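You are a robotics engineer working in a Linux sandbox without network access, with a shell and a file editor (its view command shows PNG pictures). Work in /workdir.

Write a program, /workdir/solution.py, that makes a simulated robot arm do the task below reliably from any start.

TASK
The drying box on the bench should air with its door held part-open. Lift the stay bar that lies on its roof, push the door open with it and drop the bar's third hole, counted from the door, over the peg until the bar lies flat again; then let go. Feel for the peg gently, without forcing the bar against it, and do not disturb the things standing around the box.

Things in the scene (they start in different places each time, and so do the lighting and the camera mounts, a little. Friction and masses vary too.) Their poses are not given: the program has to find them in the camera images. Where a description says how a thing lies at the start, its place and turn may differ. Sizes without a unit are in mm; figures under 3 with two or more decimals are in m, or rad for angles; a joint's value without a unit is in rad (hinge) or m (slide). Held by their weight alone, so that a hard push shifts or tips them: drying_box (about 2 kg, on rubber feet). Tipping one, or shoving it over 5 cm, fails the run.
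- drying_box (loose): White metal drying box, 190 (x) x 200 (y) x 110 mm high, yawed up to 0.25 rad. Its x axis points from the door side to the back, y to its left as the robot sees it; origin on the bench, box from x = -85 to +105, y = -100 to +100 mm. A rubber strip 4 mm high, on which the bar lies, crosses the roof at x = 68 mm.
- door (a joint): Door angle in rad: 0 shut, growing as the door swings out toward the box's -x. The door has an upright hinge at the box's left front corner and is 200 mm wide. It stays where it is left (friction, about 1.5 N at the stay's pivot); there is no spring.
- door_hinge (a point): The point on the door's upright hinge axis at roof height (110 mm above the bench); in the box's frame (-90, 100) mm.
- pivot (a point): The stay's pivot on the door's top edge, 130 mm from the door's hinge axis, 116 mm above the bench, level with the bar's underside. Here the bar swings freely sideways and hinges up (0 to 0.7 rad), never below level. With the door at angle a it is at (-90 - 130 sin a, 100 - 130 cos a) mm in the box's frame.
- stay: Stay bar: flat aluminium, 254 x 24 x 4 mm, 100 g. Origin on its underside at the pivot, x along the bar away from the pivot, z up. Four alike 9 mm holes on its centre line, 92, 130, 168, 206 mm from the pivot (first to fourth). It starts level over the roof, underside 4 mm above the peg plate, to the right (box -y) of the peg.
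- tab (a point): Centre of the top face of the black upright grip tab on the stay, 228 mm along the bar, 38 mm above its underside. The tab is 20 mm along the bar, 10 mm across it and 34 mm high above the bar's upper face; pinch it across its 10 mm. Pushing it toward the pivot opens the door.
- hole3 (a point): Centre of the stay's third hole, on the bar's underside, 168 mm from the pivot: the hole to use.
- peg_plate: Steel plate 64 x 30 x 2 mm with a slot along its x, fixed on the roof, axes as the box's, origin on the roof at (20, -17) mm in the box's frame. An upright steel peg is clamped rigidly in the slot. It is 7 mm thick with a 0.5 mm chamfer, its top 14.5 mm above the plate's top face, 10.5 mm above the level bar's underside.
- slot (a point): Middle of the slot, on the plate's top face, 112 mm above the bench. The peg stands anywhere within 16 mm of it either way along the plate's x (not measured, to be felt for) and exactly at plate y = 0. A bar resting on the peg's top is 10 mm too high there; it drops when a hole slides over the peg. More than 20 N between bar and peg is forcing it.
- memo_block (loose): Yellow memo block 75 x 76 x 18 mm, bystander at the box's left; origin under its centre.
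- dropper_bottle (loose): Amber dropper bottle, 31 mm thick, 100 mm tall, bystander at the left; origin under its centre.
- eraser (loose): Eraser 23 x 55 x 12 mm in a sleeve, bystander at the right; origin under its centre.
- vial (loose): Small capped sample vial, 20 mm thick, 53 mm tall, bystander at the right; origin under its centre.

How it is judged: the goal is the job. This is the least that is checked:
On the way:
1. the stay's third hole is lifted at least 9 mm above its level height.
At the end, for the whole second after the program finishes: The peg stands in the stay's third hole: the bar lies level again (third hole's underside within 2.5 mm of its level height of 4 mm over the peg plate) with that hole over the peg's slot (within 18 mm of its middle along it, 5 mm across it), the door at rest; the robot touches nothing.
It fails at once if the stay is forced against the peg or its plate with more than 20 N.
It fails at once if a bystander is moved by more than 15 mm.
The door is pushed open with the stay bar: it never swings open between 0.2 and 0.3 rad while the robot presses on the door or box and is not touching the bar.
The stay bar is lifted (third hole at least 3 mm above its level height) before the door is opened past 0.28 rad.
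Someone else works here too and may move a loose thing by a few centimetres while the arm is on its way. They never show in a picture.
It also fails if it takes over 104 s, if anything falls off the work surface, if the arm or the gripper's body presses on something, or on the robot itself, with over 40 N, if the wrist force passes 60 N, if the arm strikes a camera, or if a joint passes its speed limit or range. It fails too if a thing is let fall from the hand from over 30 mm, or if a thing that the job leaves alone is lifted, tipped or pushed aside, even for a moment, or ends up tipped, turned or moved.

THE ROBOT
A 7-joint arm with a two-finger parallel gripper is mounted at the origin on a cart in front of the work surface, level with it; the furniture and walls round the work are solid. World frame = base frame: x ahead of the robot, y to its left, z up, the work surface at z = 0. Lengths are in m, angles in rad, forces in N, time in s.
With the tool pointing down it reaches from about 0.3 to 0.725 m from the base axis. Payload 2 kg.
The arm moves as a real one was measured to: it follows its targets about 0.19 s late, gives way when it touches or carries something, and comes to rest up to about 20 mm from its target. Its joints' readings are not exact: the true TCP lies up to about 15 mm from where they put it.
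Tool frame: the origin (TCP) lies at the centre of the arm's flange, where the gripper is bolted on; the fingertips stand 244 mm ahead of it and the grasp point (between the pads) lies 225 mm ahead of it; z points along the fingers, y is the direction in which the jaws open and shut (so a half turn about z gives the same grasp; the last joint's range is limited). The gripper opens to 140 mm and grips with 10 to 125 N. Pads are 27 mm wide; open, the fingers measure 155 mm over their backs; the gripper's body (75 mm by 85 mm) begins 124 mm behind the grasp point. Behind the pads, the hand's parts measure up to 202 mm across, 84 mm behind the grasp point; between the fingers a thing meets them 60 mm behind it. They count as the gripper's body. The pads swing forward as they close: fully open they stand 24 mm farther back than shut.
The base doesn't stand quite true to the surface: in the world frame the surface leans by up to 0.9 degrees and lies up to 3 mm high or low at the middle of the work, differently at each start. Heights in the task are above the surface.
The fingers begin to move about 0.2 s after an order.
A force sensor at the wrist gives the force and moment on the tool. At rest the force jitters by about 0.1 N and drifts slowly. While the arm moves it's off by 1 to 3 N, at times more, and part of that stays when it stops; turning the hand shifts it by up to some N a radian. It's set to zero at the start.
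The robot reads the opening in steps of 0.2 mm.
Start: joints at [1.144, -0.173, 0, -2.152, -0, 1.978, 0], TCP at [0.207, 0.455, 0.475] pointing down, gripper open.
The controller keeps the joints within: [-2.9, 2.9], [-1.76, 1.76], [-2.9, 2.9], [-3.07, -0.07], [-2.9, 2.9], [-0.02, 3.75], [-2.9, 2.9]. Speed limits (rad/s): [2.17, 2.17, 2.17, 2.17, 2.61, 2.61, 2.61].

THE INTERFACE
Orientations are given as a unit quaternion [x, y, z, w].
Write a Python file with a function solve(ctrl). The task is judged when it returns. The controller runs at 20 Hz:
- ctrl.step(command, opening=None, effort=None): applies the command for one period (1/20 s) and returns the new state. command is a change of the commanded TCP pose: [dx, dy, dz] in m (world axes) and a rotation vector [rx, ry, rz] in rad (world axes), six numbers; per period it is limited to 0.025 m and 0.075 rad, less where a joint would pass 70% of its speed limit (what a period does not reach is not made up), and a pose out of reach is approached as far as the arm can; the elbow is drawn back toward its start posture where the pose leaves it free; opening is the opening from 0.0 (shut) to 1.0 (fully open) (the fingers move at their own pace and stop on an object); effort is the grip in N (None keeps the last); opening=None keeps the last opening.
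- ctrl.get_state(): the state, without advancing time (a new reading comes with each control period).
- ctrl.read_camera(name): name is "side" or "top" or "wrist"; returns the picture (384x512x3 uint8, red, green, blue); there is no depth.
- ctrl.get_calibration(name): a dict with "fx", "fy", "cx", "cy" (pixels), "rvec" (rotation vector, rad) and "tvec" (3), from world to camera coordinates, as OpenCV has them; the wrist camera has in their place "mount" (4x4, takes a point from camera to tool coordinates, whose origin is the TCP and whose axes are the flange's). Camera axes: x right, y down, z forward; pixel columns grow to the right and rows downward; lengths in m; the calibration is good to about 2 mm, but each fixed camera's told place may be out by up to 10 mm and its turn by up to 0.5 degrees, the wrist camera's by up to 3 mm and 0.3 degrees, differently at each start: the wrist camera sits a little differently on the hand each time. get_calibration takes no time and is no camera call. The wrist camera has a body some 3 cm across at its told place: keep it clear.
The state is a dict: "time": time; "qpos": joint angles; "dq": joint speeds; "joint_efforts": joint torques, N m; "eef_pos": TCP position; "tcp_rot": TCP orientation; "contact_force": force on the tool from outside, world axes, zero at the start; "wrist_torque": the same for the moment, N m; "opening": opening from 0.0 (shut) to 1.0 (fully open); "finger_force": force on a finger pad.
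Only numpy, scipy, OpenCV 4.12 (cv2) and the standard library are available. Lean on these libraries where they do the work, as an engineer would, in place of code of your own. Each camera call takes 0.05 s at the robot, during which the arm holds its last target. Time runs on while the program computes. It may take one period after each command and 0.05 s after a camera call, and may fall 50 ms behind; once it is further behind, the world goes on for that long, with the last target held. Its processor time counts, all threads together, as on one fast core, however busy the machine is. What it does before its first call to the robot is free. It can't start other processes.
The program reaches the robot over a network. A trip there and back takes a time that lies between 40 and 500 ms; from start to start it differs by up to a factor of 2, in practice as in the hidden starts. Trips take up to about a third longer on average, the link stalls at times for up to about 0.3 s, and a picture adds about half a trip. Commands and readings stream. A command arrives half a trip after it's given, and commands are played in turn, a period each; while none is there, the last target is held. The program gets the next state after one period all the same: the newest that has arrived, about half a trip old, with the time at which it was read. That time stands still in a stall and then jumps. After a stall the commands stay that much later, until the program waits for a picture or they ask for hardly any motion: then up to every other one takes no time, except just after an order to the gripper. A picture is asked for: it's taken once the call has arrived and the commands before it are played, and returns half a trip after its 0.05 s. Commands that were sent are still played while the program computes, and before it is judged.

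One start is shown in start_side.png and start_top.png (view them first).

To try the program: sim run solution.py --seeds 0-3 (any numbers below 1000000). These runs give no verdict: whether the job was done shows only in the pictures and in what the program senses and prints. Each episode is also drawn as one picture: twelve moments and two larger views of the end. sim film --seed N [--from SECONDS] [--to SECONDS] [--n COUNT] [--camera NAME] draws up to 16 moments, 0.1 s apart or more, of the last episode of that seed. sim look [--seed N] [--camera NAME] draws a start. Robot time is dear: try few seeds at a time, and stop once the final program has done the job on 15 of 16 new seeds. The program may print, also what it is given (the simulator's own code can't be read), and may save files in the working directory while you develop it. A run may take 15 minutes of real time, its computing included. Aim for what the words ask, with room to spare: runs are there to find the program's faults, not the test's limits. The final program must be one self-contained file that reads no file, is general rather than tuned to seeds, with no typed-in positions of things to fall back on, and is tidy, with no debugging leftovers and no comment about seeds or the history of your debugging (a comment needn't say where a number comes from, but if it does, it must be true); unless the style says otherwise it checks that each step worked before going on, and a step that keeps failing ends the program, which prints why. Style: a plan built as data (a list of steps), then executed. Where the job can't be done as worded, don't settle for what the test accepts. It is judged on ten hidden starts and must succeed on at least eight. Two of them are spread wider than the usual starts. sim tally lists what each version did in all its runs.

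View /workdir/start_side.png

View /workdir/start_top.png

```bash
cd /workdir; ls -la; sim --help; sim run --help; sim film --help; sim look --help; nproc; python3 -V; python3 -c "import matplotlib; print(matplotlib.__version__)"
```

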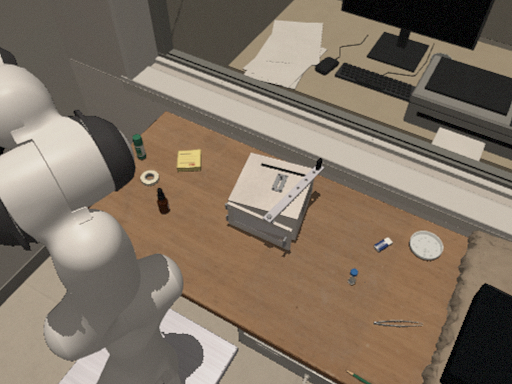

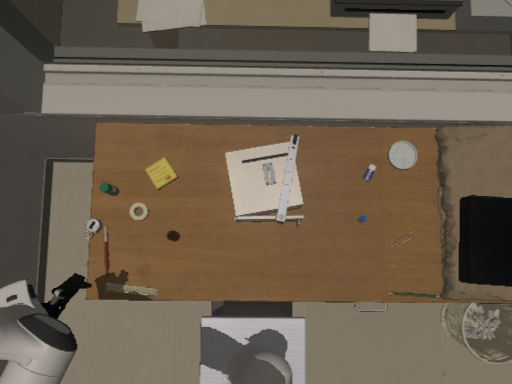

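```text
total 540
drwxr-xr-x  3 agent agent   4096 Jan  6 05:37 .
drwxr-xr-x 23 root  root    4096 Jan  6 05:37 ..
drwxr-xr-x  2 agent agent   4096 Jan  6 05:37 pics
-rw-r--r--  1 agent agent 329540 Jan  1  1970 start_side.png
-rw-r--r--  1 agent agent 205154 Jan  1  1970 start_top.png
usage: sim [-h] {run,look,film,tally} ...

positional arguments:
  {run,look,film,tally}

options:
  -h, --help            show this help message and exit
usage: sim run [-h] [--seeds SEEDS] [--film] program

positional arguments:
  program

options:
  -h, --help     show this help message and exit
  --seeds SEEDS
  --film
usage: sim film [-h] [--seed SEED] [--from START] [--to STOP] [--n N]
                [--camera CAMERA]

options:
  -h, --help       show this help message and exit
  --seed SEED
  --from START
  --to STOP
  --n N
  --camera CAMERA
usage: sim look [-h] [--seed SEED] [--camera CAMERA]

options:
  -h, --help       show this help message and exit
  --seed SEED
  --camera CAMERA
4
Python 3.13.15
Traceback (most recent call last):
  File "<string>", line 1, in <module>
    import matplotlib; print(matplotlib.__version__)
    ^^^^^^^^^^^^^^^^^
ModuleNotFoundError: No module named 'matplotlib'
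```

```bash
cd /workdir; for s in 0 1 2 3 4 5; do sim look --seed $s --camera top; done; sim look --seed 0 --camera wrist; sim look --seed 0; ls pics; sim tally
```

```text
picture: /workdir/pics/look_1.png
picture: /workdir/pics/look_2.png
picture: /workdir/pics/look_3.png
picture: /workdir/pics/look_4.png
picture: /workdir/pics/look_5.png
picture: /workdir/pics/look_6.png
picture: /workdir/pics/look_7.png
picture: /workdir/pics/look_8.png
look_1.png
look_2.png
look_3.png
look_4.png
look_5.png
look_6.png
look_7.png
look_8.png
no runs yet
```

```bash
cd /workdir; python3 -c "
import cv2,numpy as np
im=[cv2.imread(f'pics/look_{i}.png') for i in range(1,9)]
print([i.shape for i in im])
im=[cv2.resize(i,(512,384)) for i in im]
cv2.imwrite('m.png',np.vstack([np.hstack(im[0:3]),np.hstack(im[3:6]),np.hstack(im[6:8]+[im[0]*0])]))"
```

View /workdir/m.png

```text
[(384, 512, 3), (384, 512, 3), (384, 512, 3), (384, 512, 3), (384, 512, 3), (384, 512, 3), (384, 512, 3), (384, 512, 3)]
```

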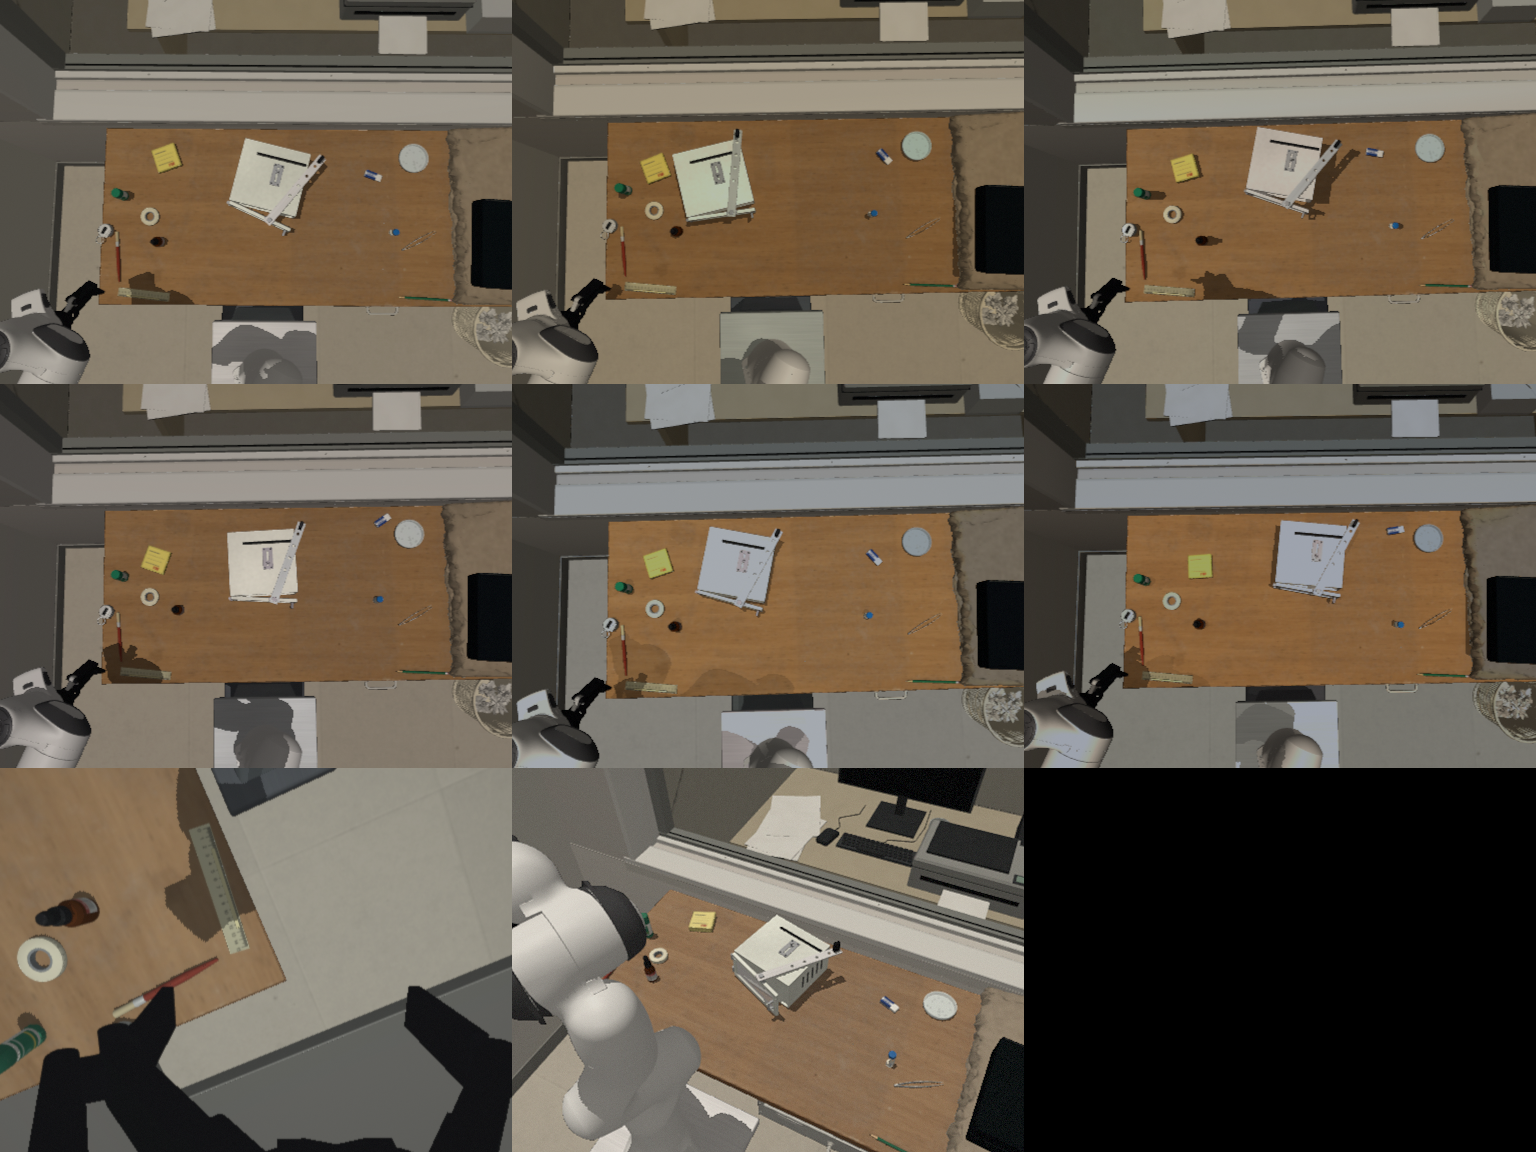

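```bash
cd /workdir; mkdir -p data; cat > e0.py <<'E'
import numpy as np, pickle, time, cv2
from scipy.spatial.transform import Rotation as R
def solve(ctrl):
    s=ctrl.get_state(); print(s)
    cal={n:ctrl.get_calibration(n) for n in ('top','side','wrist')}
    print(cal)
    print(R.from_quat(s['tcp_rot']).as_matrix().round(3))
    im={n:ctrl.read_camera(n) for n in cal}
    print(ctrl.get_state()['time'])
    pickle.dump((s,cal,im),open('data/e0.pkl','wb'))
E
sim run e0.py --seeds 0
```

```text
seed 0: ran (2.31 s)
  peaks (forces smoothed over 0.04 s; joint_speed as a share of its limit): {'wrist_N': 0.06, 'joint_speed': 0.0}
  printed:
    {'time': 0.0, 'qpos': array([ 1.14399240e+00, -1.70590063e-01,  1.47490759e-05, -2.15259514e+00,
           -7.42262043e-08,  1.97839143e+00,  1.43355930e-05]), 'dq': array([-0.00368665, -0.00175844, -0.00312445, -0.00040382,  0.00164499,
            0.00548172,  0.00051998]), 'joint_efforts': array([ -0.1130897 , -26.45970384,  -0.29267419,  24.15185462,
             0.64166115,   2.61328855,  -0.02739115]), 'eef_pos': array([0.20707247, 0.45536454, 0.4732665 ]), 'tcp_rot': array([ 0.84082065,  0.54131078, -0.00151851,  0.00097916]), 'contact_force': array([0., 0., 0.]), 'wrist_torque': array([-0.00152784, -0.00098826, -0.00229811]), 'finger_force': 0.0, 'opening': 0.9999428571428571}
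    {'top': {'fx': 451.0698948192436, 'fy': 451.0698948192436, 'cx': 258.9804872234881, 'cy': 191.29347230346698, 'rvec': array([ 2.15929361, -2.16052962,  0.11517827]), 'tvec': array([0.01866725, 0.55307623, 1.37031666])}, 'side': {'fx': 474.8320227753614, 'fy': 474.8320227753614, 'cx': 260.9838275797604, 'cy': 191.1714584749298, 'rvec': array([ 2.10903952, -1.32488298,  0.45631498]), 'tvec': array([-0.23554696,  0.427669  ,  1.10523717])}, 'wrist': {'fx': 349.4499252277743, 'fy': 349.4499252277743, 'cx': 256.441506484308, 'cy': 187.16569237105506, 'mount': array([[-3.38563788e-04,  9.72290766e-01,  2.33774575e-01,
            -7.75043321e-02],
           [-9.99999626e-01, -5.15251099e-04,  6.94730060e-04,
             2.04286575e-02],
           [ 7.95932228e-04, -2.33774252e-01,  9.72290577e-01,
             1.93003978e-02],
           [ 0.00000000e+00,  0.00000000e+00,  0.00000000e+00,
             1.00000000e+00]])}}
    [[ 0.414  0.91  -0.001]
     [ 0.91  -0.414 -0.003]
     [-0.004  0.    -1.   ]]
    0.8833
1 run
```

```bash
cd /workdir; cat > t0.py <<'E'
import pickle,numpy as np,cv2
s,cal,im=pickle.load(open('data/e0.pkl','rb'))
for n in ('top','side'):
    c=cal[n]; Rm=cv2.Rodrigues(c['rvec'])[0]; print(n,-Rm.T@c['tvec'])
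c=cal['top']
K=np.array([[c['fx'],0,c['cx']],[0,c['fy'],c['cy']],[0,0,1]])
Rm=cv2.Rodrigues(c['rvec'])[0];o=-Rm.T@c['tvec']
def bp(u,v,z):
    d=Rm.T@np.linalg.inv(K)@[u,v,1]; return o+d*(z-o[2])/d[2]
for p in [(107,128,0),(450,132,0),(100,305,0),(270,178,.11),(320,159,.154),(256,120,0)]: print(p,bp(*p))
cv2.imwrite('m.png',np.hstack([cv2.resize(im['top'][120:250,205:335,::-1],None,fx=6,fy=6,interpolation=cv2.INTER_CUBIC),cv2.resize(im['side'][130:260,210:340,::-1],None,fx=6,fy=6,interpolation=cv2.INTER_CUBIC)]))
E
python3 t0.py
```

View /workdir/m.png

```text
top [0.39463962 0.0089675  1.4241449 ]
side [-0.2336149  -0.41085221  1.1120058 ]
(107, 128, 0) [0.76332175 0.51046294 0.        ]
(450, 132, 0) [ 0.74802266 -0.59590837  0.        ]
(100, 305, 0) [0.20278979 0.51089593 0.        ]
(270, 178, 0.11) [ 0.58347279 -0.01460214  0.11      ]
(320, 159, 0.154) [ 0.63175735 -0.15668906  0.154     ]
(256, 120, 0) [0.78886681 0.02816372 0.        ]
```

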